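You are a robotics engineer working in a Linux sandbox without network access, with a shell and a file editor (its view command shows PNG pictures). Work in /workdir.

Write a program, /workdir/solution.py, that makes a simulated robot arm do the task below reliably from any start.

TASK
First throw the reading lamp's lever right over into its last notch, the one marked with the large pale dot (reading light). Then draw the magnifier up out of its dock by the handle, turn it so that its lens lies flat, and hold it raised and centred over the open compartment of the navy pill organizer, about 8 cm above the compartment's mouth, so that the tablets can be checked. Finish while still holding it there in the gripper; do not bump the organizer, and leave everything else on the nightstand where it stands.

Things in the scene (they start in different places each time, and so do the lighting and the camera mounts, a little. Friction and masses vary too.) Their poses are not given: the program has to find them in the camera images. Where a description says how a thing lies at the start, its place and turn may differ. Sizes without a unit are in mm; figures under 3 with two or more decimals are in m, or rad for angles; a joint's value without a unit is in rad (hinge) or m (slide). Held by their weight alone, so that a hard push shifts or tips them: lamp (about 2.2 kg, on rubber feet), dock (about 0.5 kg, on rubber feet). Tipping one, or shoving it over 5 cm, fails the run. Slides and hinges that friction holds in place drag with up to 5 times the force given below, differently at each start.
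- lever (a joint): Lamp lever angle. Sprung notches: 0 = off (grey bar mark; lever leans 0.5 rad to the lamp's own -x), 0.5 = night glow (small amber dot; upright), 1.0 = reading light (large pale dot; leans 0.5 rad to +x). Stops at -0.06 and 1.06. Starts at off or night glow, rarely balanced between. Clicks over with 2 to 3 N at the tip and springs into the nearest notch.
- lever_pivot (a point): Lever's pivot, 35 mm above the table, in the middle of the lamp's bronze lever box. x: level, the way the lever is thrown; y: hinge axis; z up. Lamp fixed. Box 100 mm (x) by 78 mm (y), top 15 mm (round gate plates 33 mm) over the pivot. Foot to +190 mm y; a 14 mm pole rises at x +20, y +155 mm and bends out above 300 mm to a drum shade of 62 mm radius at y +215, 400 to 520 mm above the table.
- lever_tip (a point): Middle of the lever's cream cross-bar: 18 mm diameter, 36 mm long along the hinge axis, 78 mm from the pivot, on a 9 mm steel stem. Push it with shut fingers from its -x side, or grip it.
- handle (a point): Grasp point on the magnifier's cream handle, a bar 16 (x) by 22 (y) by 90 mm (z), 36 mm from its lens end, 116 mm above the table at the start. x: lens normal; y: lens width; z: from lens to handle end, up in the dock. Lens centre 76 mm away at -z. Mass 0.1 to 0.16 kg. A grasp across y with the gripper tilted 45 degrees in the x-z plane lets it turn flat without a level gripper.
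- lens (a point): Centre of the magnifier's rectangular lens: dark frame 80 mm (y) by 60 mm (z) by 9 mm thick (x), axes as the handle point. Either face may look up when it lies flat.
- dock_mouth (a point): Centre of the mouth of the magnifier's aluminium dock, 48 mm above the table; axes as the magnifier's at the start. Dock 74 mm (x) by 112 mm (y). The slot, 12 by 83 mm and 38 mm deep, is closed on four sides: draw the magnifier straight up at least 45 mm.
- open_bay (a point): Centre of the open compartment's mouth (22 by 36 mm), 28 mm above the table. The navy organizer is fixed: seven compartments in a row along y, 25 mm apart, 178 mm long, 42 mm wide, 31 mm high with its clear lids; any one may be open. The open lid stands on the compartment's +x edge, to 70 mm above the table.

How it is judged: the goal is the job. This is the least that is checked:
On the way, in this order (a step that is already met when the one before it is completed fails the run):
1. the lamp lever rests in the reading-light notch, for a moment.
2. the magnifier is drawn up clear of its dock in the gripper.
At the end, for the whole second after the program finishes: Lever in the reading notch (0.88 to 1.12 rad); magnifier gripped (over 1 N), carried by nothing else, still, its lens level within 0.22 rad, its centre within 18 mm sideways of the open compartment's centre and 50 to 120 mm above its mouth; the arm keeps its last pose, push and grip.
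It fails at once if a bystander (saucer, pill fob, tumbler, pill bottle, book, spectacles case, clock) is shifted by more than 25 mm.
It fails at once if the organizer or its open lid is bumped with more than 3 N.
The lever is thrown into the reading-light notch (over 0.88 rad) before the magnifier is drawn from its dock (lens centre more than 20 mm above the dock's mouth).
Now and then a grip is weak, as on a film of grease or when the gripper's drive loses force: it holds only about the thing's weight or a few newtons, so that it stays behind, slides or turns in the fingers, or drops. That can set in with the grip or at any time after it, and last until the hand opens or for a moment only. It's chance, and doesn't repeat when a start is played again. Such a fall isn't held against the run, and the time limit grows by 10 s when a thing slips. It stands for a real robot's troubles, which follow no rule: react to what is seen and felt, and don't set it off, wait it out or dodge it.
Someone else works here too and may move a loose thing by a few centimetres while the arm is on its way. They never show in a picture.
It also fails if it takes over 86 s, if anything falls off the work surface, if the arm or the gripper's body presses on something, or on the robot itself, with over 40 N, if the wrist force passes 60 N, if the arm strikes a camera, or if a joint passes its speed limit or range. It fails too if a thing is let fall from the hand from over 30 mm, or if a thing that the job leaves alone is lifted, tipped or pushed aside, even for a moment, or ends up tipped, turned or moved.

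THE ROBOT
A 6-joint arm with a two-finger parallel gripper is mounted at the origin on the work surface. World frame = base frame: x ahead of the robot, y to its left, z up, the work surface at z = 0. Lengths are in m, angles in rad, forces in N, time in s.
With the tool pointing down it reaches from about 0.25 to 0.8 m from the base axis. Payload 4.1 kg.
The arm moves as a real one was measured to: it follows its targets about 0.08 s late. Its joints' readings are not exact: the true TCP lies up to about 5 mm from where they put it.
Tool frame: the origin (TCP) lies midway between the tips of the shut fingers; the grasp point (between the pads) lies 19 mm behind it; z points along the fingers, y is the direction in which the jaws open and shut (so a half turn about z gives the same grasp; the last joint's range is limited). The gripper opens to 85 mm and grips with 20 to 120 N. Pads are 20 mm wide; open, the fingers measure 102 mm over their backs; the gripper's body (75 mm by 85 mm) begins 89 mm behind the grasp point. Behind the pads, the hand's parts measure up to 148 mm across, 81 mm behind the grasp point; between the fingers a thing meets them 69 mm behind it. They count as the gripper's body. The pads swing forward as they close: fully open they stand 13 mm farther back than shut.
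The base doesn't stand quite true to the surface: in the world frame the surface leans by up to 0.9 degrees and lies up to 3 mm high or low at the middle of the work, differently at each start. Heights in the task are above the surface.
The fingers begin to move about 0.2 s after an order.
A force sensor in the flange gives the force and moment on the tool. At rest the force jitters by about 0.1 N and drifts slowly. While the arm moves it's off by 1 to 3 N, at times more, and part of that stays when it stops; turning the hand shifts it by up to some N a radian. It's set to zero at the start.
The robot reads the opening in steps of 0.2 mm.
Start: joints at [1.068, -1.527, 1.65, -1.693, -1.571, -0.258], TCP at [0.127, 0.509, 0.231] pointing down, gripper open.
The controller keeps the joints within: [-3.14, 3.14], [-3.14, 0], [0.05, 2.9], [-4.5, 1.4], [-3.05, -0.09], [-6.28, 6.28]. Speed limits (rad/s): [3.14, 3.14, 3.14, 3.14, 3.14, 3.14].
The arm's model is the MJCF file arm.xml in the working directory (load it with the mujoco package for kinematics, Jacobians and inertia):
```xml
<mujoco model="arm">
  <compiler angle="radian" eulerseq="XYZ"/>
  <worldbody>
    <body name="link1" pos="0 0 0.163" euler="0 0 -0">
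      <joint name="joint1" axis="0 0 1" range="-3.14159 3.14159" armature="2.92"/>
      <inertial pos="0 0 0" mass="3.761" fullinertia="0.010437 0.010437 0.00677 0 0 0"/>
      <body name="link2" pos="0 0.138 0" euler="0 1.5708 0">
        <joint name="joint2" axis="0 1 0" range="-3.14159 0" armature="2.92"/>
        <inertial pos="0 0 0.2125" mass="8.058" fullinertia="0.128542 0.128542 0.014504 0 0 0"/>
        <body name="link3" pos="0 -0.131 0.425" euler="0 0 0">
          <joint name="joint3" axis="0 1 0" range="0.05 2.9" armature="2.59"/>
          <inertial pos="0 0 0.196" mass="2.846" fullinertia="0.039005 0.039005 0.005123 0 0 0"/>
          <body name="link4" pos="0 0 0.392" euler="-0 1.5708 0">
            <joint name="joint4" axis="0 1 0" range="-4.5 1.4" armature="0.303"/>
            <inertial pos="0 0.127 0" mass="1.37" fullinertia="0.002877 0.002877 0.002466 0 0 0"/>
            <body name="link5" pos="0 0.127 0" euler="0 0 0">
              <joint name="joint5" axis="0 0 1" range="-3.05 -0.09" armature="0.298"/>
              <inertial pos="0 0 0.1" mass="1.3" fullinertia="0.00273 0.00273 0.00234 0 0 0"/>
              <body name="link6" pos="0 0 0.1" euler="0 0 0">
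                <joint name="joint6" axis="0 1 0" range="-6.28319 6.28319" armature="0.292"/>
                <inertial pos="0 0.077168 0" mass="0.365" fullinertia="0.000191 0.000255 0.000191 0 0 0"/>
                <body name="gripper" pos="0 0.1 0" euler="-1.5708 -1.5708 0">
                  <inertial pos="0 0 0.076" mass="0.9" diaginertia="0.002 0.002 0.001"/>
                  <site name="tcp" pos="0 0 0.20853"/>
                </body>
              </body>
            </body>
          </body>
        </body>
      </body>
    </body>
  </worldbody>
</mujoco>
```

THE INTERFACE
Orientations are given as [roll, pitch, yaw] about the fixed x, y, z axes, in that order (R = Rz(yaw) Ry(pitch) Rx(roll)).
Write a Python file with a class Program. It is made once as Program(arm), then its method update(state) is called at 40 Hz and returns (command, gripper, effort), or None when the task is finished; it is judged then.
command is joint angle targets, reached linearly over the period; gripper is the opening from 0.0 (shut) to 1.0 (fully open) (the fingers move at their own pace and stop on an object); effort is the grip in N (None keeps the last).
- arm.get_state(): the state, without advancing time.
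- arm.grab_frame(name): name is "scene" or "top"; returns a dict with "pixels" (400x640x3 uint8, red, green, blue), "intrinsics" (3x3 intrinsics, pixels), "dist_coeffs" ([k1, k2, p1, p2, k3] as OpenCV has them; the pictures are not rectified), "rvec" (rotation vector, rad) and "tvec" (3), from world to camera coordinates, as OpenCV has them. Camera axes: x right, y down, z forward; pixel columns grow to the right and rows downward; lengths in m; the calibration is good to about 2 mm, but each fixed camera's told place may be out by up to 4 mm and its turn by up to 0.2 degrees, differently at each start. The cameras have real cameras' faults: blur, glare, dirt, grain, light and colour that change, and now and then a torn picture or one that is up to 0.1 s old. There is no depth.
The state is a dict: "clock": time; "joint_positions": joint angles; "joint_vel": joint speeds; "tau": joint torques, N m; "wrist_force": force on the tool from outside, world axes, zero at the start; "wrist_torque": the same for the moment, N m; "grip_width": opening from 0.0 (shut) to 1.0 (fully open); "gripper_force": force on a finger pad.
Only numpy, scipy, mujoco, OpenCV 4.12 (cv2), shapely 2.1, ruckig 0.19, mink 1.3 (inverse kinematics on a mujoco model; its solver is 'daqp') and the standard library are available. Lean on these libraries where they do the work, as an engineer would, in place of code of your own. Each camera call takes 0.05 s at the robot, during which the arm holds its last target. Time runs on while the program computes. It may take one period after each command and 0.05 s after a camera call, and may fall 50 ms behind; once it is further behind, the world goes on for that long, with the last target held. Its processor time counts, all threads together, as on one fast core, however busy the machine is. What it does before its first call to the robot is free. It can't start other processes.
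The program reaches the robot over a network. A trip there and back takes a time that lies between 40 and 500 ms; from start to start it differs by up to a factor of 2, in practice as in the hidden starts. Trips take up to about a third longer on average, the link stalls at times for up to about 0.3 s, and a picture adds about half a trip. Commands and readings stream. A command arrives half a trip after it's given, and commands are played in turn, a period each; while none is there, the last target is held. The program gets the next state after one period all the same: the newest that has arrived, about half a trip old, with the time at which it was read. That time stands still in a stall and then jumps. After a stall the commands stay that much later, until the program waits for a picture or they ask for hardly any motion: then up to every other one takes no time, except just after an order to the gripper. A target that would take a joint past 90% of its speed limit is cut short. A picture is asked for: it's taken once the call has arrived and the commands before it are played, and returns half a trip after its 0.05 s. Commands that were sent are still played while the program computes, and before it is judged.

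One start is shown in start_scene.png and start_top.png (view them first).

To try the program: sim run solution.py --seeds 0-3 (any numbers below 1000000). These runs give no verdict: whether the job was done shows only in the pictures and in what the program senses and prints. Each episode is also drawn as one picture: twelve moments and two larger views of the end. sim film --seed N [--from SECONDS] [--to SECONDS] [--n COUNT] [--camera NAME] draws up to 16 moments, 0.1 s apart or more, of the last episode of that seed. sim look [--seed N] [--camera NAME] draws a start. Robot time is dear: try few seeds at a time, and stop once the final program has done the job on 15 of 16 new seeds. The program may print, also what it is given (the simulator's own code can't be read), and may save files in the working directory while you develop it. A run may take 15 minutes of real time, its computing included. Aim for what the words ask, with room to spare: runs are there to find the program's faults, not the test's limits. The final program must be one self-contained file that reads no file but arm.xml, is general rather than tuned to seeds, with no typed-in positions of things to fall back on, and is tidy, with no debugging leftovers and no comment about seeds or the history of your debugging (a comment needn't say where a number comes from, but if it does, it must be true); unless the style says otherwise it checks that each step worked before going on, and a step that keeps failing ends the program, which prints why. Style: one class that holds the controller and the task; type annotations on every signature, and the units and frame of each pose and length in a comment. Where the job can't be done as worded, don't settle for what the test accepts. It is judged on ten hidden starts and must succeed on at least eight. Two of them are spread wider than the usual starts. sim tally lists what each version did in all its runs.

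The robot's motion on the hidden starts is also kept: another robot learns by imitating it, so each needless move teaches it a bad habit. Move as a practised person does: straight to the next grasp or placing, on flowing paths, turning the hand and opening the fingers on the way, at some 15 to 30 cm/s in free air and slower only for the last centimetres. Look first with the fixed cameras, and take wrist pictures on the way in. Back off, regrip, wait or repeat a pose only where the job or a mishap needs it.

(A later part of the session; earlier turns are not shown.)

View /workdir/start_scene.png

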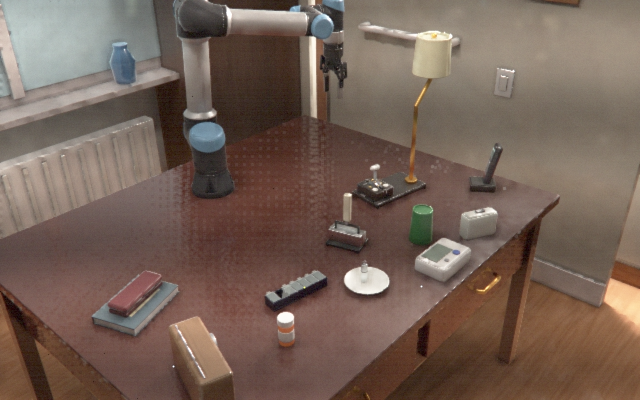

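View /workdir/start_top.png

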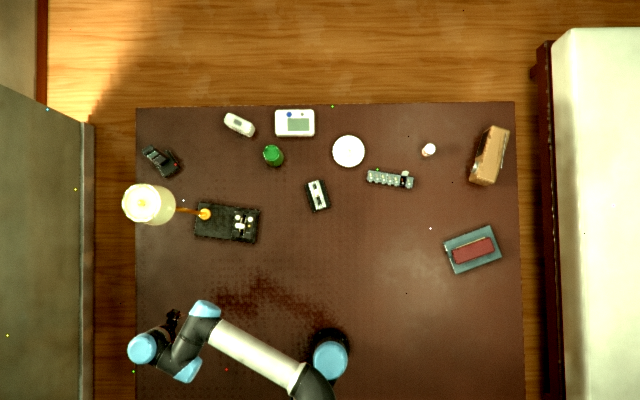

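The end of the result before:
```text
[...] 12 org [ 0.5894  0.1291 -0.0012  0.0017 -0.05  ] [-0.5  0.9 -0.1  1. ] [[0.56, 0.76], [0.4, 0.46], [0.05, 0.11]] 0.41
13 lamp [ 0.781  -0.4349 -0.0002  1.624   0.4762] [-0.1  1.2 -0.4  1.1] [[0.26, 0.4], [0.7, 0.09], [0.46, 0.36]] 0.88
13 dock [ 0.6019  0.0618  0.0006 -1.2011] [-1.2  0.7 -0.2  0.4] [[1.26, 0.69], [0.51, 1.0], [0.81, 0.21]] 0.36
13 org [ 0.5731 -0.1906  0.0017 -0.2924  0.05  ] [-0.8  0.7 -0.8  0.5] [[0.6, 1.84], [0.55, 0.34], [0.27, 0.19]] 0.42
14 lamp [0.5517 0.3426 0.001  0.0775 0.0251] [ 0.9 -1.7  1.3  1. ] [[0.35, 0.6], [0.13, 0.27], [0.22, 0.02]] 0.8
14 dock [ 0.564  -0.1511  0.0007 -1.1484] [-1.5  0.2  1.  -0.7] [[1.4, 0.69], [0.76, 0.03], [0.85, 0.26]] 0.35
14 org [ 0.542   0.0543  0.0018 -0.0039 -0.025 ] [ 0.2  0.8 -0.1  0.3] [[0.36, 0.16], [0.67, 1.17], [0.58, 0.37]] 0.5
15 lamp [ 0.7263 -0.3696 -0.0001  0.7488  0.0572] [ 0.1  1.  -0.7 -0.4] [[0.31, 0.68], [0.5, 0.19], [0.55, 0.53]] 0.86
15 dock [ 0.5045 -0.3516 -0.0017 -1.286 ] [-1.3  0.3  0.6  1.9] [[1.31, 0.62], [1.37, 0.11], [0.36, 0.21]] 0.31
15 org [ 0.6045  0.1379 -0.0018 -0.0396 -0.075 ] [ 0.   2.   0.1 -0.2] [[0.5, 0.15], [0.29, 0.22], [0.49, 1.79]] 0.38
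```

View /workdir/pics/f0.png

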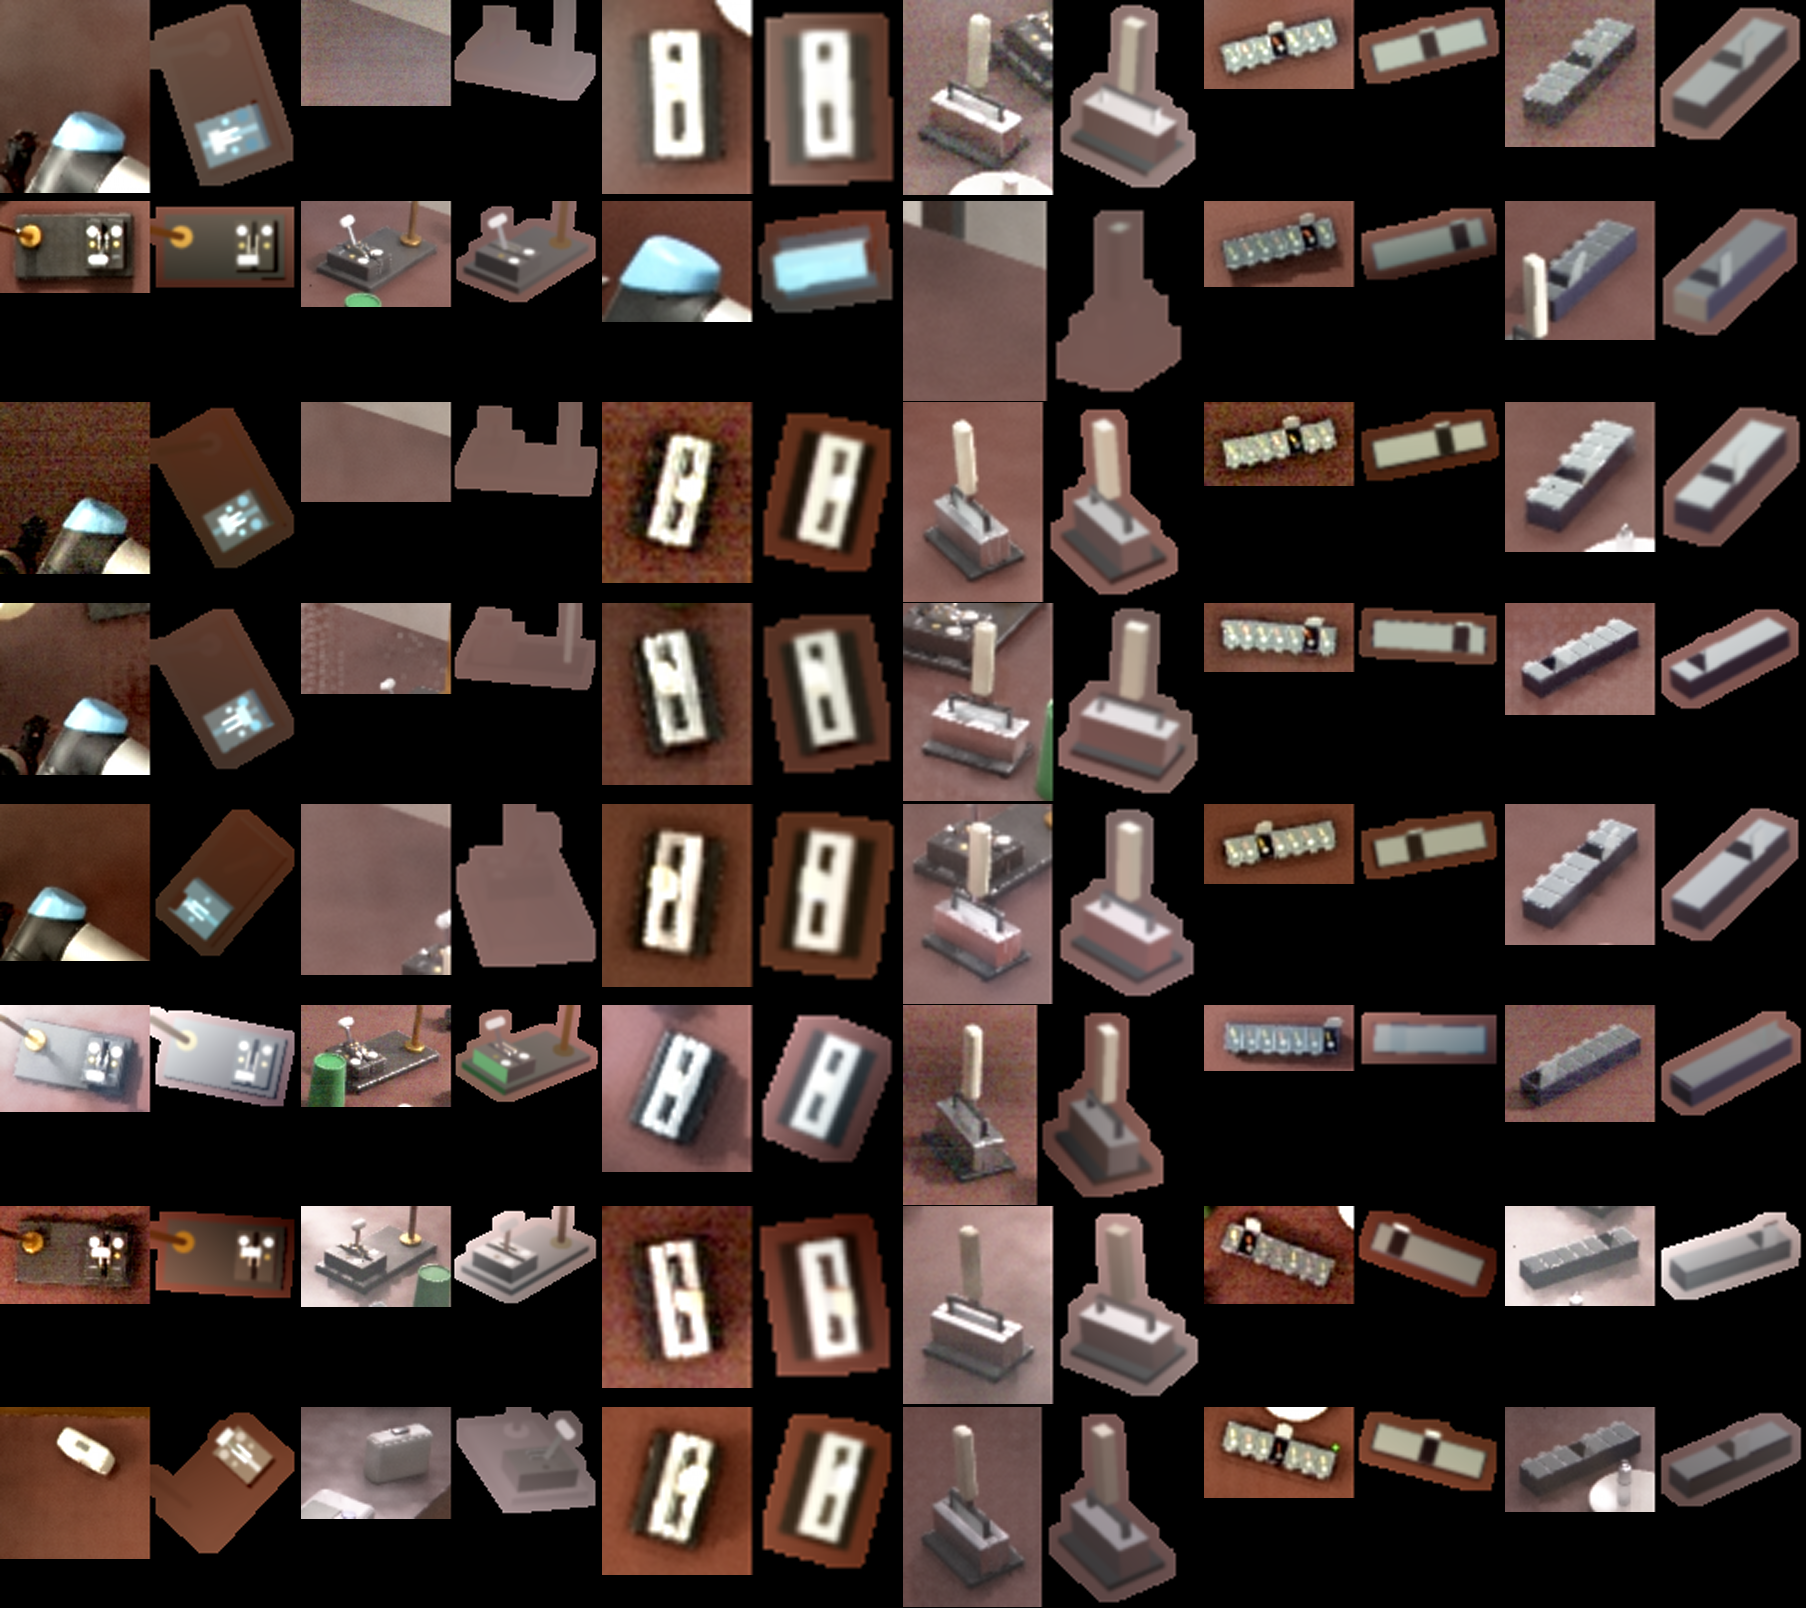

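```bash
cd /workdir/dev; cat >> vis.py <<'E'

def likeness(view,patches,shift):
    names=list(dict.fromkeys(n for n,_,_ in patches)); labels={n:i+1 for i,n in enumerate(names)}
    polys=outlines(view,patches)
    uv=np.vstack([q for n,q in polys if n!="pole"])+shift
    lo=np.maximum(np.floor(uv.min(0)).astype(int)-6,0); hi=np.minimum(np.ceil(uv.max(0)).astype(int)+7,view["image"].shape[1::-1])
    if (hi-lo).min()<10: return 0.0
    win=np.s_[lo[1]:hi[1],lo[0]:hi[0]]
    canvas=rasterize(polys,lo-shift,hi-lo,labels)
    table=np.array([(*PAINT["table"],0)]+[(*PAINT.get(n,PAINT[n.split()[0]]),1) for n in names])
    model=shade(canvas,table)
    keep=(cv2.dilate((model[...,3]>0.3).astype(np.uint8),np.ones((7,7),np.uint8))&view["clear"][win])>0
    if keep.sum()<40: return 0.0
    score=0
    for w,s,a,b in zip((.7,.3),(2.5,5),features(model[...,:3]),features(cv2.GaussianBlur(view["image"][win],(3,3),.5))):
        a,b=((m-cv2.GaussianBlur(m,(0,0),s))[keep] for m in (a,b))
        score+=w*np.corrcoef(a,b)[0,1]
    return float(score)
PAINT.update({"alu 0":(140,110,105),"alu 1":(140,110,105)})
E
cat > cal.py <<'E'
from common import *
import vis
from vis import *
cv2.setNumThreads(1)
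res=pickle.load(open('coarse.pkl','rb'))
S=[.002,.002,.002,.03]; SG=[.05,.05,.003,1]
L=[];D=[]
for s in range(16):
    d=load(s); V=[make_view(d[n]) for n in ('top','scene')]
    c=res[s,'dock'][0]; p=np.r_[c[1:3],0,c[3],9,19,54,5]
    sh=lambda p: placed(mk_dock(*p[4:]),standing(p))
    D.append(fit(V,sh,p,S+[1.5]*4,SG+[10]*4,10)[0][4:])
    c=res[s,'lamp'][0]; p=np.r_[c[1:3],0,c[3]]
    p=max((np.r_[p,a] for a in (0,.5,1)),key=lambda q:sum(likeness(v,lamp_shape(q),np.zeros(2)) for v in V))
    sh=lambda p: placed(mk_lamp(p[5],p[6],190,*p[7:]),standing(p))+placed(LEVER,standing(p)@pose((0,0,.035),(0,p[4]-.5,0)))
    L.append(fit(V,sh,np.r_[p,65,-55,16,30,25,10,22,22],S+[0]+[1.5]*8,SG+[1]+[10]*8,10)[0][4:])
print(np.array(L).round(1)); print(np.median(L,0),np.median(D,0),np.std(D,0))
E
OMP_NUM_THREADS=1 python cal.py
```

```text
[[  0.   66.9 -49.6  23.3  23.1  24.1   9.3  20.2  35.4]
 [  0.   68.  -50.4  17.1  24.6  23.9  10.7  18.9  32.2]
 [  0.   68.  -57.   18.7  24.6  24.3   9.9  19.8  33.9]
 [  0.   63.7 -51.5  15.1  23.6  24.   10.2  18.3  32.3]
 [  0.5  66.2 -47.   18.4  28.1  24.    9.8  20.4  23.5]
 [  0.   65.3 -54.1  13.9  25.5  24.2  11.4  19.   34. ]
 [  0.5  64.4 -49.   20.9  24.   24.2  10.7  19.4  32.9]
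 [  0.5  65.4 -49.7  16.8  26.6  24.   10.7  20.   36.8]
 [  0.5  67.1 -53.4  20.7  26.5  24.    9.9  19.3  33.2]
 [  0.   66.6 -50.3  16.8  25.9  23.9  11.2  19.2  32.1]
 [  0.   65.6 -51.2  18.1  24.6  24.5  10.5  20.4  33.7]
 [  0.   65.  -49.2  15.2  24.4  23.8  10.5  18.9  31.1]
 [  0.   58.6 -49.1  18.3  25.6  23.8  11.   19.1  29.1]
 [  0.   65.3 -50.6  15.8  24.5  24.   10.6  18.9  34.8]
 [  0.   65.4 -50.2  16.4  25.1  24.1  10.8  19.7  34. ]
 [  0.5  65.8 -47.3  16.   25.6  24.2  10.2  18.6  37.2]]
[  0.      65.4894 -50.2406  16.9524  24.8841  24.0268  10.5483  19.2814  33.458 ] [12.1961 19.8184 53.3315  4.3146] [5.807  0.9165 0.5686 5.516 ]
```

```bash
cd /workdir/dev; cat > k.py <<'E'
from common import *
import mujoco, mink, time, ruckig
m=mujoco.MjModel.from_xml_path('../arm.xml'); c=mink.Configuration(m); c.update(np.array([1.068, -1.527, 1.65, -1.693, -1.571, -0.258]))
T=c.get_transform_frame_to_world('tcp','site').as_matrix(); print(T); print(c.data.xpos)
task=mink.FrameTask('tcp','site',1.0,0.3); lim=[mink.ConfigurationLimit(m)]
T[0,3]+=.05; task.set_target(mink.SE3.from_matrix(T)); t=time.time()
for i in range(100): c.integrate_inplace(mink.solve_ik(c,[task],1.0,'daqp',1e-6,limits=lim),1.0)
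print((time.time()-t)*10,'ms')
from vis import *
# tumbler size
for s in (1,2,4,9,14):
    d=load(s); V=[make_view(d[n]) for n in ('top','scene')]
    im=V[0]['image']; g=cv2.GaussianBlur(im[...,1]-np.maximum(im[...,0],im[...,2]),(0,0),3); _,mx,_,at=cv2.minMaxLoc(g)
    r=V[0]['R'].T@np.linalg.inv(V[0]['K'])@np.r_[at,1]; P=V[0]['eye']+r*(0.07-V[0]['eye'][2])/r[2]
    def sh(p):
        a=rod('a',(0,0,0),(0,0,0),p[4])[0][1]; b=rod('b',(0,0,p[6]),(0,0,p[6]),p[5])[0][1]
        return placed([('a',np.vstack([a,b]),None),('b',b,None)],standing(p))
    print(mx,fit(V,sh,np.r_[P[:2],0,0,38,32,100],[.002,.002,.002,0,2,2,2],[.05,.05,.003,1,20,20,30],12)[0])
E
OMP_NUM_THREADS=1 python k.py
```

```text
[[ 0.2424  0.9702 -0.0002  0.1271]
 [ 0.9702 -0.2424 -0.0008  0.5091]
 [-0.0008 -0.     -1.      0.2309]
 [ 0.      0.      0.      1.    ]]
[[ 0.      0.      0.    ]
 [ 0.      0.      0.163 ]
 [-0.1209  0.0665  0.163 ]
 [ 0.0028  0.0197  0.5876]
 [ 0.1903  0.3606  0.5395]
 [ 0.079   0.4218  0.5395]
 [ 0.1272  0.5094  0.5394]
 [ 0.1272  0.5093  0.4394]]
0.1141810417175293 ms
99.35186767578125 [  0.7236   0.1605  -0.0011   0.      35.9291  29.5055 102.5331]
84.84892272949219 [  0.7459   0.1292   0.001    0.      32.1554  30.454  107.8007]
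80.59493255615234 [  0.7539   0.2039   0.0016   0.      31.9421  29.4552 107.4068]
44.043975830078125 [  0.7184   0.153    0.0008   0.      31.5622  27.65   106.0086]
102.8754653930664 [  0.752    0.2104  -0.0008   0.      32.3688  28.1441 109.0219]
```

```bash
cd /workdir; cat > dev/p_head.py <<'E'
"""Throw the lamp's lever, then hold the magnifier flat over the organizer's open compartment.

Things are found by fitting simple solid models to the pictures of both fixed cameras. Motions are
blended straight legs of the tool, checked against a coarse model of the arm and the scene.

Units are m, rad, s and N, except for the model dimensions given to box() and rod(), which are mm.
A pose is a 4x4 transform into the world (base) frame, unless its comment names another frame.
"""
from __future__ import annotations

import os
from collections.abc import Callable, Generator, Sequence
from typing import Any

import cv2
import mink
import mujoco
import numpy as np
import ruckig
from scipy.spatial.transform import Rotation

Array = np.ndarray
Vector = Sequence[float] | Array
Patch = tuple[str, Array, Array | None]  # paint, corners (m), outward normal (None: seen from all sides)
Shape = Callable[[Array], list[Patch]]  # parameters -> patches in the world frame, back to front
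View = dict[str, Any]  # a picture, its calibration and the mask of pixels that the arm leaves clear
Leg = tuple[Array, float]  # TCP pose to reach (world), speed (m/s)
Command = tuple[Array, float, float]  # joint targets (rad), opening (0 to 1), grip (N)
Steps = Generator[Command, None, Any]

PERIOD = 0.025  # s
UP = np.array([0.0, 0.0, 1.0])  # world frame
FAST, NEAR, SLOW = 0.28, 0.12, 0.06  # m/s: in free air, close to things, in contact
TURN_RADIUS = 0.22  # m of travel that one rad of turning counts as
MAX_OPENING = 0.085  # m
PAD_SETBACK = 0.019  # m from the TCP back to the grasp point, along tool z
GRIP = 80.0  # N
BUMP = 9.0  # N of unexpected force that stops a move
TRIES = 4

PIVOT_HEIGHT, LEVER_LENGTH = 0.035, 0.078  # m above the table; m from pivot to cross-bar
LEVER_GAP = 0.018  # m from the cross-bar's axis to the TCP when the shut fingers touch it
PUSH_HEIGHT = 0.093  # m, TCP above the table
HANDLE_HEIGHT = 0.116  # m, handle point above the table when docked
LENS = np.array([0.0, 0.0, -0.076, 1.0])  # m, lens centre in the magnifier's frame
DRAW = 0.115  # m straight up: the lens clears the slot even if the handle slides in the fingers
BAY_HEIGHT, BAY_PITCH = 0.028, 0.025  # m above the table; m between compartments
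HOLD_HEIGHT = 0.08  # m, lens centre above the compartment's mouth

# Spheres that cover the arm: body, first and last centre (m, body frame), radius (m), number.
ARM_SPHERES = (
    ("link2", (0, 0, 0), (0, 0, 0.425), 0.07, 8),
    ("link3", (0, 0, 0), (0, 0, 0.392), 0.055, 10),
    ("link4", (0, -0.02, 0), (0, 0.127, 0), 0.05, 5),
    ("link5", (0, 0, -0.025), (0, 0, 0.1), 0.05, 5),
    ("link6", (0, -0.025, 0), (0, 0.1, 0), 0.05, 5),
    ("gripper", (0, 0, 0.03), (0, 0, 0.08), 0.046, 3),
    ("gripper", (0, -0.045, 0.115), (0, 0.045, 0.115), 0.027, 5),
    ("gripper", (0, -0.03, 0.155), (0, 0.03, 0.155), 0.02, 4),
    ("gripper", (0, -0.015, 0.178), (0, -0.015, 0.198), 0.013, 2),
    ("gripper", (0, 0.015, 0.178), (0, 0.015, 0.198), 0.013, 2),
)

SUPERSAMPLE = 3
CELL = 0.005  # m per pixel of the table map that is searched
PAINT = {  # rough red, green, blue; a face "paint axis" falls back on "paint"
    "table": (135, 80, 72), "bronze": (70, 65, 55), "brass": (235, 170, 60), "pole": (160, 100, 40),
    "pale": (250, 250, 245), "cream": (250, 245, 230), "steel": (190, 185, 175), "slot": (25, 22, 20),
    "rubber": (50, 45, 40), "alu": (140, 110, 105), "alu 2": (210, 205, 200), "frame": (50, 48, 45),
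    "navy": (45, 45, 65), "lids": (165, 170, 170), "bay": (40, 35, 45), "flap": (200, 180, 170),
}


# ---------------------------------------------------------------- geometry and models

def pose(xyz: Vector = (0, 0, 0), rotvec: Vector = (0, 0, 0)) -> Array:
    """Pose from a translation (m) and a rotation vector (rad), both in the parent frame."""
    result = np.eye(4)
    result[:3, :3] = cv2.Rodrigues(np.asarray(rotvec, float))[0]
    result[:3, 3] = xyz
    return result


def standing(place: Array) -> Array:
    """World pose of a thing on the table, from its place: x, y, table height (m), yaw (rad), ..."""
    return pose(place[:3], place[3] * UP)


def turn_between(first: Array, second: Array) -> Array:
    """Rotation vector (rad, world frame) that turns one pose into the other."""
    return Rotation.from_matrix(second[:3, :3] @ first[:3, :3].T).as_rotvec()


def box(paint: str, x: Vector, y: Vector, z: Vector) -> list[Patch]:
    """Faces of a box, from its extents (mm, the thing's own frame)."""
    corners = np.array([(a, b, c) for a in x for b in y for c in z]) / 1000
    return [(f"{paint} {axis}", corners[corners[:, axis] == edge], side * np.eye(3)[axis])
            for axis in range(3)
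            for side, edge in ((-1, corners[:, axis].min()), (1, corners[:, axis].max()))]


def rod(paint: str, start: Vector, end: Vector, radius: float, axis: int = 2) -> list[Patch]:
    """A cylinder along one axis, from its end centres and radius (mm, the thing's own frame)."""
    angles = np.linspace(0, 2 * np.pi, 12, endpoint=False)
    ring = radius * np.roll(np.c_[np.cos(angles), np.sin(angles), 0 * angles], axis - 2, axis=1)
    return [(paint, np.vstack([ring + start, ring + end]) / 1000, None)]


def placed(patches: list[Patch], frame: Array) -> list[Patch]:
    """The patches carried from their own frame to the pose `frame`."""
    turn = frame[:3, :3]
    return [(paint, corners @ turn.T + frame[:3, 3], None if normal is None else turn @ normal)
            for paint, corners, normal in patches]


# Own frames: on the table, under the lever's pivot, the dock's mouth and the organizer's middle.
LAMP = (box("bronze", (-65, 65), (-50, 190), (2, 17))
        + rod("brass", (20, 155, 17), (20, 155, 32), 19) + rod("pole", (20, 155, 32), (20, 155, 300), 7)
        + box("bronze box", (-50, 50), (-39, 39), (17, 50)) + box("slot", (-48, 48), (-5, 5), (49.9, 50))
        + [patch for y in (-24, 24) for patch in rod("pale", (25, y, 50), (25, y, 51), 10.5)
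           + rod("brass dot", (0, y, 50), (0, y, 51), 5.5)
           + box("steel gate", (-20, 20), (y / 3 - 1.5, y / 3 + 1.5), (58, 64))])
DOCK = box("rubber", (-37, 37), (-56, 56), (1, 10)) + box("alu", (-20, 20), (-53, 53), (10, 48))
ORGANIZER = box("navy", (-21, 21), (-89, 89), (0, 28)) + box("lids", (-21, 20), (-87, 87), (28, 31))
# Own frames: at the pivot with z along the stem, and at the handle point.
LEVER = rod("steel", (0, 0, 20), (0, 0, 72), 4.5) + rod("cream", (0, -18, 78), (0, 18, 78), 9, axis=1)
HANDLE = box("cream", (-8, 8), (-11, 11), (-36, 54))
RIM_OUT_OF_DOCK = (box("frame", (-4.5, 4.5), (-40, -35), (-68, -46))
                   + box("frame", (-4.5, 4.5), (35, 40), (-68, -46))
                   + box("frame", (-4.5, 4.5), (-40, 40), (-51, -46)))
MAGNIFIER = (box("frame", (-4.5, 4.5), (-40, 40), (-106, -101))
             + box("frame", (-4.5, 4.5), (-40, -35), (-106, -68))
             + box("frame", (-4.5, 4.5), (35, 40), (-106, -68)) + RIM_OUT_OF_DOCK + HANDLE)
FULL_DOCK = DOCK + placed(RIM_OUT_OF_DOCK + HANDLE, pose(HANDLE_HEIGHT * UP))


def lamp_shape(place: Array) -> list[Patch]:
    """The lamp at a place whose fifth entry is the lever's angle (rad)."""
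    frame = standing(place)
    return placed(LAMP, frame) + placed(LEVER, frame @ pose(PIVOT_HEIGHT * UP, (0, place[4] - 0.5, 0)))


def dock_shape(place: Array) -> list[Patch]:
    """The dock with the magnifier in it."""
    return placed(FULL_DOCK, standing(place))


def organizer_shape(place: Array) -> list[Patch]:
    """The organizer at a place whose fifth entry is the open compartment's y (m, own frame)."""
    y = 1000 * place[4]
    opened = (box("bay", (-20, 19), (y - 12, y + 12), (30.9, 31))
              + box("flap", (21, 23), (y - 11, y + 11), (31, 70)))
    return placed(ORGANIZER + opened, standing(place))


# ---------------------------------------------------------------- vision

def make_view(frames: list[dict[str, Any]]) -> View:
    """Merge frames of one camera into a view."""
    frame = frames[0]
    camera = pose(np.ravel(frame["tvec"]), np.ravel(frame["rvec"]))  # world to camera
    image = np.mean([np.asarray(each["pixels"], np.float32) for each in frames], axis=0)
    return {"image": cv2.GaussianBlur(image, (3, 3), 0.5), "clear": np.ones(image.shape[:2], np.uint8),
            "camera": camera, "eye": np.linalg.inv(camera)[:3, 3],
            "intrinsics": np.asarray(frame["intrinsics"], float),
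            "distortion": np.asarray(frame["dist_coeffs"], float)}


def project(view: View, points: Array) -> Array:
    """Pixel column and row of points (m, world frame)."""
    local = points @ view["camera"][:3, :3].T + view["camera"][:3, 3]
    return cv2.projectPoints(local, np.zeros(3), np.zeros(3), view["intrinsics"], view["distortion"])[0][:, 0]


def outlines(view: View, patches: list[Patch], shift: Array) -> list[tuple[str, Array]]:
    """Paint and pixel corners of the patches that face the camera, moved by `shift` pixels."""
    facing = [patch for patch in patches if patch[2] is None or patch[2] @ (view["eye"] - patch[1][0]) > 0]
    pixels = project(view, np.vstack([patch[1] for patch in facing])) + shift
    ends = np.cumsum([len(patch[1]) for patch in facing])
    return [(patch[0], pixels[end - len(patch[1]):end]) for patch, end in zip(facing, ends)]


def window_round(view: View, polygons: list[tuple[str, Array]]) -> tuple[Array, Array]:
    """First and last pixel of a window round the polygons, leaving out the lamp's tall pole."""
    pixels = np.vstack([corners for paint, corners in polygons if paint != "pole"])
    size = np.array(view["image"].shape[1::-1])
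    first = np.clip(pixels.min(0).astype(int) - 6, 0, size - 8)
    return first, np.clip(pixels.max(0).astype(int) + 8, first + 8, size)


def render(polygons: list[tuple[str, Array]], first: Array, last: Array, paints: list[str], values: Array) -> Array:
    """Draw polygons softly into a window; values[0] fills the background, values[i + 1] paints[i]."""
    width, height = last - first
    canvas = np.zeros((height * SUPERSAMPLE, width * SUPERSAMPLE), np.uint8)
    for paint, corners in polygons:
        if paint in paints:
            sixteenths = ((corners - first + 0.5) * (16 * SUPERSAMPLE) - 8).astype(np.int32)
            cv2.fillConvexPoly(canvas, cv2.convexHull(sixteenths), paints.index(paint) + 1, cv2.LINE_8, 4)
    fine = np.take(values.astype(np.float32), canvas, axis=0)
    return cv2.GaussianBlur(cv2.resize(fine, (width, height), interpolation=cv2.INTER_AREA), (5, 5), 0.7)


def render_nominal(polygons: list[tuple[str, Array]], first: Array, last: Array) -> Array:
    """Red, green, blue and coverage of polygons in their rough colours on the table."""
    paints = sorted({paint for paint, _ in polygons})
    colours = [(*PAINT["table"], 0)] + [(*PAINT.get(paint, PAINT[paint.split()[0]]), 1) for paint in paints]
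    return render(polygons, first, last, paints, np.array(colours))


def features(image: Array) -> list[Array]:
    """Brightness and redness: the table is red and the things on it are not."""
    red, green, blue = (image[..., channel] for channel in range(3))
    redness = cv2.GaussianBlur((red - green) / (red + green + 40), (5, 5), 0.8)
    return [np.sqrt(np.maximum(green + blue, 0) + 20), redness]


def likeness(views: list[View], patches: list[Patch], shifts: Array) -> float:
    """Correlation (-1 to 1) between the fine detail of the patches and of the visible pixels."""
    total, weight = 0.0, 1e-6
    for view, shift in zip(views, shifts):
        polygons = outlines(view, patches, shift)
        first, last = window_round(view, polygons)
        window = np.s_[first[1]:last[1], first[0]:last[0]]
        model = render_nominal(polygons, first, last)
        near = cv2.dilate((model[..., 3] > 0.3).astype(np.uint8), np.ones((7, 7), np.uint8))
        keep = (near & view["clear"][window]) > 0
        if keep.sum() < 40:
            continue
        share = keep.sum() / near.sum()
        for part, blur, pair in zip((0.7, 0.3), (2.5, 5), zip(features(model), features(view["image"][window]))):
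            drawn, seen = ((each - cv2.GaussianBlur(each, (0, 0), blur))[keep] for each in pair)
            drawn, seen = drawn - drawn.mean(), seen - seen.mean()
            total += share * part * (drawn @ seen) / (np.linalg.norm(drawn) * np.linalg.norm(seen) + 1e-9)
        weight += share
    return float(total / max(weight, 0.5))


def normal_equations(view: View, shape: Shape, params: Array, shift: Array, steps: Array) -> tuple[Array, Array]:
    """Gauss-Newton matrix and gradient for a shape's parameters and the view's pixel shift.

    Every paint gets the colour that suits the picture best, so the lighting does not matter.
    """
    count = len(params) + 2
    polygons = outlines(view, shape(params), shift)
    first, last = window_round(view, polygons)
    window = np.s_[first[1]:last[1], first[0]:last[0]]
    paints = sorted({paint for paint, _ in polygons})
    cover = render(polygons, first, last, paints, np.eye(len(paints) + 1))
    near = cv2.dilate((cover[..., 0] < 0.7).astype(np.uint8), np.ones((9, 9), np.uint8))
    keep = (near & view["clear"][window]) > 0
    if keep.sum() < 60:
        return np.zeros((count, count)), np.zeros(count)

    slope = np.argwhere(keep) / 30
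    basis = np.c_[np.ones(len(slope)), slope - slope.mean(0), cover[keep][:, 1:]]
    seen, weights = view["image"][window][keep], np.ones(len(basis))
    for _ in range(3):
        weighted = basis.T * weights
        solver = np.linalg.solve(weighted @ basis + 0.05 * np.eye(basis.shape[1]), weighted)
        colours = solver @ seen
        residual = seen - basis @ colours
        error = (residual ** 2).sum(1)
        scale = 4 * np.median(error) + 30
        weights = 1 / (1 + error / scale)

    values = np.vstack([np.zeros(3), colours[3:]])
    columns = []
    for step, change in zip(steps, np.diag(steps)):
        if step == 0:
            columns.append(np.zeros_like(seen))
            continue
        ahead, behind = (render(outlines(view, shape(params + side * change), shift), first, last, paints, values)
                         for side in (1, -1))
        columns.append((ahead - behind)[keep] / (2 * step))
    columns += [-gradient[keep] for gradient in np.gradient(cover @ values, axis=(1, 0))]
    jacobian = np.stack(columns, -1).reshape(len(basis), -1)
    jacobian = (jacobian - basis @ (solver @ jacobian)).reshape(-1, count)
    weighted = jacobian.T * np.repeat(weights, 3) / (4 * scale)
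    return weighted @ jacobian, weighted @ residual.ravel()


def fit(views: list[View], shape: Shape, start: Array, steps: Vector, spread: Vector, shifts: Array,
        shift_spread: float, rounds: int = 6) -> tuple[Array, Array]:
    """Refine a shape's parameters, and each view's calibration error as a shift in pixels.

    `steps` are the difference steps (0 holds a parameter); the spreads say how far things may stray.
    """
    count, steps = len(start), np.asarray(steps, float)
    prior = np.r_[start, shifts.ravel()]
    stiffness = 1 / np.r_[spread, np.full(shifts.size, shift_spread)] ** 2
    reach = np.r_[np.where(steps > 0, 3 * steps, 1), np.full(shifts.size, 1.5)]
    guess = prior.copy()
    for _ in range(rounds):
        matrix, gradient = np.diag(stiffness), stiffness * (prior - guess)
        for number, view in enumerate(views):
            index = np.r_[:count, count + 2 * number, count + 2 * number + 1]
            block, pull = normal_equations(view, shape, guess[:count], guess[index[count:]], steps)
            matrix[np.ix_(index, index)] += block
            gradient[index] += pull
        change = np.linalg.solve(matrix, gradient)
        size = np.abs(change / reach).max()
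        guess += change / max(1.0, size)
        if size < 0.06:
            break
    return guess[:count], guess[count:].reshape(-1, 2)


def table_map(view: View, height: float, area: Array) -> Array:
    """The picture as seen from straight above, x along the columns and y down the rows.

    `area` holds the least and the greatest x, y, and `height` the z that is mapped (m, world frame).
    """
    x, y = (np.arange(low, high, 4 * CELL) for low, high in zip(area[0] + 1.5 * CELL, area[1]))
    grid = np.stack([*np.meshgrid(x, y), np.full((len(y), len(x)), height)], -1)
    pixels = project(view, grid.reshape(-1, 3)).astype(np.float32).reshape(len(y), len(x), 2)
    image = view["image"].copy()
    image[view["clear"] == 0] = np.median(image[pixels[..., 1].astype(int).clip(0, image.shape[0] - 1),
                                                pixels[..., 0].astype(int).clip(0, image.shape[1] - 1)], (0, 1))
    return cv2.remap(image, cv2.resize(pixels, None, fx=4, fy=4), None, cv2.INTER_LINEAR,
                     borderMode=cv2.BORDER_REPLICATE)


def search(view: View, patches: list[Patch], height: float, area: Array, yaws: Array, count: int) -> list[Array]:
    """The likeliest places (x, y, 0 in m, yaw in rad; world frame) of a thing in a view from above."""
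    polygons = [(paint, corners[:, :2] / CELL) for paint, corners, normal in patches
                if normal is None or normal[2] > 0.5]
    extent = np.vstack([corners for _, corners in polygons])
    first = np.floor(extent.min(0)).astype(int) - 3
    templates = features(render_nominal(polygons, first, np.ceil(extent.max(0)).astype(int) + 4))
    maps = features(table_map(view, height, area))
    for layers in (templates, maps):
        layers[0] = layers[0] - cv2.GaussianBlur(layers[0], (0, 0), 5)
    corners = np.array([(0, 0), (1, 0), (0, 1), (1, 1)]) * maps[0].shape[::-1]
    found = []
    for yaw in yaws:
        turn = pose(rotvec=yaw * UP)[:2, :2]
        turned = corners @ turn
        warp = np.c_[turn, turn @ turned.min(0)]
        size = np.ceil(np.ptp(turned, axis=0)).astype(int)
        score = sum(part * cv2.matchTemplate(
            cv2.warpAffine(layer, warp, size, flags=cv2.INTER_LINEAR | cv2.WARP_INVERSE_MAP,
                           borderValue=float(layer.mean())), template, cv2.TM_CCOEFF_NORMED)
            for part, layer, template in zip((0.65, 0.35), maps, templates))
        for _ in range(count):
            _, best, _, peak = cv2.minMaxLoc(score)
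            cv2.circle(score, peak, 8, -1, -1)
            found.append((best, *(area[0] + CELL * warp @ np.r_[peak - first, 1]), 0.0, yaw))
    places: list[Array] = []
    for _, *place in sorted(found, reverse=True):
        if len(places) < count and all(np.linalg.norm(other[:2] - place[:2]) > 0.04 for other in places):
            places.append(np.array(place))
    return places
E
cd dev; cat > t3.py <<'E'
from common import *
from p_head import *
import time,sys
cv2.setNumThreads(1)
AREA=np.array([(0.15,-0.62),(0.88,0.72)])
S=[.002,.002,.002,.03]; SG=[.05,.05,.003,1]; Z=np.zeros((2,2))
for s in range(16):
    d=load(s); V=[make_view(d[n][:1]) for n in ('top','scene')]
    for name,pt,h,turn in (('lamp',LAMP,.035,2*np.pi),('dock',FULL_DOCK,.05,np.pi),('org',ORGANIZER,.03,np.pi)):
        t=time.process_time(); C=search(V[0],pt,h,AREA,np.arange(-turn/2,turn/2-1e-6,np.pi/18),4); t1=time.process_time()-t
        sh=lambda p:placed(pt,standing(p))
        l0=[likeness(V,sh(c),Z) for c in C]
        R=[fit(V,sh,c,S,SG,Z,1.2,4) for c in C]; l1=[likeness(V,sh(p),f) for p,f in R]
        p,f=R[int(np.argmax(l1))]; ex=[]
        if name=='lamp': ex=[likeness(V,placed(LEVER,standing(p)@pose(PIVOT_HEIGHT*UP,(0,a-.5,0))),f) for a in (0,.25,.5,.75,1)]
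        if name=='org': ex=[likeness(V,organizer_shape(np.r_[p,a*.025]),f) for a in range(-3,4)]
        print(s,name,p.round(3),np.round(l0,2),np.round(l1,2),np.round(ex,2),round(t1,2),round(time.process_time()-t,2))
E
OMP_NUM_THREADS=1 python t3.py | sort -k2,2 -s
```

```text
0 dock [ 0.663  0.044  0.002 -1.539] [0.43 0.28 0.09 0.18] [0.56 0.29 0.15 0.27] [] 0.09 0.73
1 dock [ 0.581 -0.245 -0.001  1.408] [0.51 0.27 0.23 0.17] [0.69 0.27 0.27 0.24] [] 0.11 0.86
2 dock [ 0.46  -0.198  0.001  1.358] [0.52 0.25 0.2  0.15] [0.77 0.32 0.22 0.15] [] 0.07 0.75
3 dock [ 0.626  0.159  0.002 -1.353] [0.73 0.25 0.23 0.17] [0.78 0.27 0.23 0.21] [] 0.09 0.61
4 dock [0.574 0.159 0.001 1.444] [0.5  0.32 0.2  0.07] [0.73 0.31 0.19 0.18] [] 0.11 0.7
5 dock [ 0.515  0.059 -0.001  1.175] [0.66 0.24 0.26 0.09] [0.78 0.29 0.29 0.16] [] 0.08 0.63
6 dock [ 0.403 -0.224  0.002 -1.409] [0.61 0.24 0.23 0.21] [0.69 0.28 0.25 0.2 ] [] 0.09 0.78
7 dock [ 0.564 -0.271  0.002  1.329] [0.72 0.2  0.03 0.05] [0.79 0.27 0.02 0.09] [] 0.07 0.54
8 dock [ 0.654  0.075 -0.001  1.22 ] [0.55 0.26 0.27 0.24] [0.75 0.29 0.28 0.21] [] 0.07 0.5
9 dock [ 0.522 -0.207  0.002 -1.467] [0.57 0.22 0.18 0.19] [0.72 0.22 0.16 0.21] [] 0.1 0.65
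10 dock [ 0.488 -0.045  0.002  1.335] [0.74 0.2  0.27 0.16] [0.82 0.24 0.31 0.17] [] 0.09 0.6
11 dock [ 0.57  -0.024  0.001 -1.17 ] [0.7  0.19 0.25 0.2 ] [0.78 0.23 0.21 0.23] [] 0.08 0.54
12 dock [ 0.537 -0.291 -0.002 -1.389] [0.49 0.21 0.25 0.19] [0.78 0.18 0.24 0.2 ] [] 0.09 0.73
13 dock [ 0.601  0.062  0.001 -1.206] [0.65 0.26 0.21 0.15] [0.8  0.27 0.23 0.12] [] 0.12 0.93
14 dock [ 0.564 -0.149  0.002 -1.15 ] [0.71 0.21 0.16 0.19] [0.75 0.21 0.16 0.21] [] 0.09 0.57
15 dock [ 0.504 -0.351 -0.002 -1.273] [0.53 0.23 0.17 0.15] [0.72 0.23 0.2  0.15] [] 0.09 0.7
0 lamp [ 0.633  0.242  0.003 -0.327] [0.27 0.07 0.09 0.09] [0.4  0.01 0.11 0.08] [ 0.11  0.23  0.22 -0.07 -0.12] 0.25 1.13
1 lamp [ 0.558  0.398 -0.001 -0.006] [0.39 0.13 0.19 0.11] [0.59 0.11 0.31 0.11] [ 0.66  0.02 -0.11  0.05 -0.02] 0.25 1.12
2 lamp [0.563 0.453 0.003 0.188] [0.16 0.11 0.07 0.09] [0.46 0.12 0.07 0.19] [ 0.46 -0.14  0.09  0.1  -0.03] 0.27 1.04
3 lamp [0.45  0.323 0.001 0.204] [0.48 0.04 0.05 0.21] [0.52 0.05 0.05 0.23] [ 0.61 -0.22  0.01  0.13 -0.  ] 0.19 0.99
4 lamp [ 0.459  0.309  0.002 -0.004] [0.36 0.21 0.12 0.11] [0.5  0.23 0.16 0.12] [-0.03  0.19  0.38 -0.11 -0.08] 0.21 1.03
5 lamp [ 0.655  0.275  0.002 -0.203] [0.46 0.07 0.1  0.19] [0.5  0.11 0.13 0.23] [ 0.41 -0.04 -0.01 -0.01  0.04] 0.19 1.06
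6 lamp [ 0.539  0.237  0.001 -0.041] [0.4  0.12 0.16 0.03] [0.47 0.11 0.15 0.04] [-0.08  0.07  0.21 -0.09 -0.04] 0.24 1.04
7 lamp [0.484 0.346 0.001 0.447] [0.17 0.09 0.1  0.06] [0.35 0.11 0.11 0.06] [-0.17 -0.18  0.37 -0.1  -0.08] 0.22 0.94
8 lamp [ 0.605  0.289 -0.001 -0.003] [ 0.31 -0.01 -0.02  0.06] [ 0.46 -0.01  0.    0.08] [-0.13 -0.07  0.49 -0.1   0.07] 0.17 0.86
9 lamp [0.509 0.355 0.003 0.432] [0.13 0.2  0.06 0.15] [0.11 0.38 0.08 0.17] [ 0.36 -0.08  0.06 -0.06 -0.17] 0.22 0.95
10 lamp [ 0.509  0.285  0.003 -0.193] [0.49 0.11 0.11 0.06] [0.58 0.13 0.13 0.09] [ 0.6  -0.05  0.06  0.01 -0.12] 0.17 0.91
11 lamp [ 0.439  0.409  0.001 -0.053] [0.05 0.4  0.2  0.07] [0.04 0.63 0.28 0.07] [ 0.61 -0.06  0.02  0.16 -0.11] 0.19 0.95
12 lamp [ 0.372  0.325  0.001 -0.163] [0.29 0.12 0.12 0.06] [0.41 0.12 0.12 0.06] [ 0.64  0.06  0.02 -0.02 -0.17] 0.22 1.08
13 lamp [ 0.63   0.304  0.002 -0.18 ] [0.5  0.19 0.16 0.05] [0.54 0.19 0.22 0.06] [ 0.43 -0.07 -0.05  0.13 -0.05] 0.28 1.41
14 lamp [0.564 0.339 0.001 0.107] [0.45 0.06 0.24 0.15] [0.57 0.08 0.28 0.16] [ 0.48 -0.21  0.01  0.04  0.05] 0.21 0.95
15 lamp [0.602 0.38  0.001 0.07 ] [0.34 0.11 0.06 0.29] [0.53 0.13 0.07 0.29] [-0.12 -0.21  0.53 -0.1   0.06] 0.2 0.96
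0 org [ 0.478 -0.124  0.002  0.234] [0.24 0.15 0.23 0.23] [0.56 0.16 0.19 0.23] [0.4  0.46 0.37 0.69 0.37 0.44 0.4 ] 0.09 0.48
1 org [ 0.458 -0.056 -0.002  0.214] [0.47 0.23 0.49 0.13] [0.53 0.22 0.52 0.13] [0.37 0.67 0.36 0.44 0.45 0.43 0.41] 0.11 0.63
2 org [0.594 0.028 0.001 0.208] [0.51 0.35 0.25 0.26] [0.68 0.4  0.25 0.27] [0.5  0.45 0.79 0.45 0.53 0.52 0.48] 0.13 0.71
3 org [ 0.406 -0.209 -0.    -0.039] [0.57 0.21 0.45 0.21] [0.69 0.23 0.56 0.26] [0.48 0.79 0.5  0.56 0.55 0.56 0.5 ] 0.1 0.48
4 org [ 0.59  -0.313  0.001  0.185] [0.53 0.44 0.34 0.26] [0.66 0.42 0.27 0.19] [0.5  0.55 0.54 0.47 0.78 0.48 0.48] 0.1 0.54
5 org [ 0.478 -0.24  -0.003 -0.029] [0.57 0.19 0.51 0.3 ] [0.63 0.36 0.54 0.36] [0.69 0.49 0.52 0.52 0.51 0.52 0.5 ] 0.08 0.48
6 org [ 0.651  0.064 -0.    -0.34 ] [0.53 0.29 0.45 0.3 ] [0.51 0.3  0.45 0.16] [0.42 0.45 0.43 0.45 0.4  0.63 0.32] 0.12 0.62
7 org [ 0.697 -0.075  0.002 -0.242] [0.32 0.39 0.27 0.22] [0.38 0.59 0.28 0.24] [0.44 0.48 0.43 0.73 0.41 0.49 0.46] 0.08 0.42
8 org [ 0.538 -0.343  0.001 -0.213] [0.42 0.27 0.29 0.32] [0.7  0.31 0.26 0.57] [0.5  0.79 0.53 0.58 0.57 0.57 0.53] 0.07 0.37
9 org [0.548 0.165 0.002 0.273] [0.23 0.38 0.23 0.18] [0.21 0.63 0.24 0.28] [0.46 0.43 0.75 0.42 0.52 0.49 0.44] 0.09 0.47
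10 org [ 0.522 -0.272  0.001 -0.021] [0.66 0.56 0.3  0.23] [0.69 0.58 0.28 0.26] [0.48 0.83 0.51 0.58 0.57 0.57 0.52] 0.08 0.38
11 org [ 0.566 -0.213 -0.     0.116] [0.27 0.56 0.03 0.21] [0.25 0.68 0.04 0.18] [0.57 0.55 0.68 0.53 0.56 0.55 0.47] 0.07 0.43
12 org [ 0.589  0.127 -0.001  0.006] [0.45 0.2  0.2  0.24] [0.61 0.31 0.21 0.3 ] [0.7  0.39 0.49 0.49 0.49 0.49 0.46] 0.09 0.54
13 org [ 0.574 -0.19  -0.    -0.296] [0.45 0.58 0.01 0.07] [0.56 0.68 0.02 0.03] [0.52 0.55 0.57 0.57 0.53 0.78 0.45] 0.11 0.61
14 org [ 0.543  0.054  0.001 -0.004] [0.57 0.24 0.3  0.19] [0.64 0.36 0.27 0.21] [0.47 0.49 0.74 0.46 0.53 0.54 0.51] 0.08 0.37
15 org [ 0.601  0.14  -0.    -0.034] [0.21 0.59 0.19 0.39] [0.25 0.65 0.18 0.45] [0.72 0.46 0.54 0.54 0.54 0.53 0.51] 0.08 0.48
```

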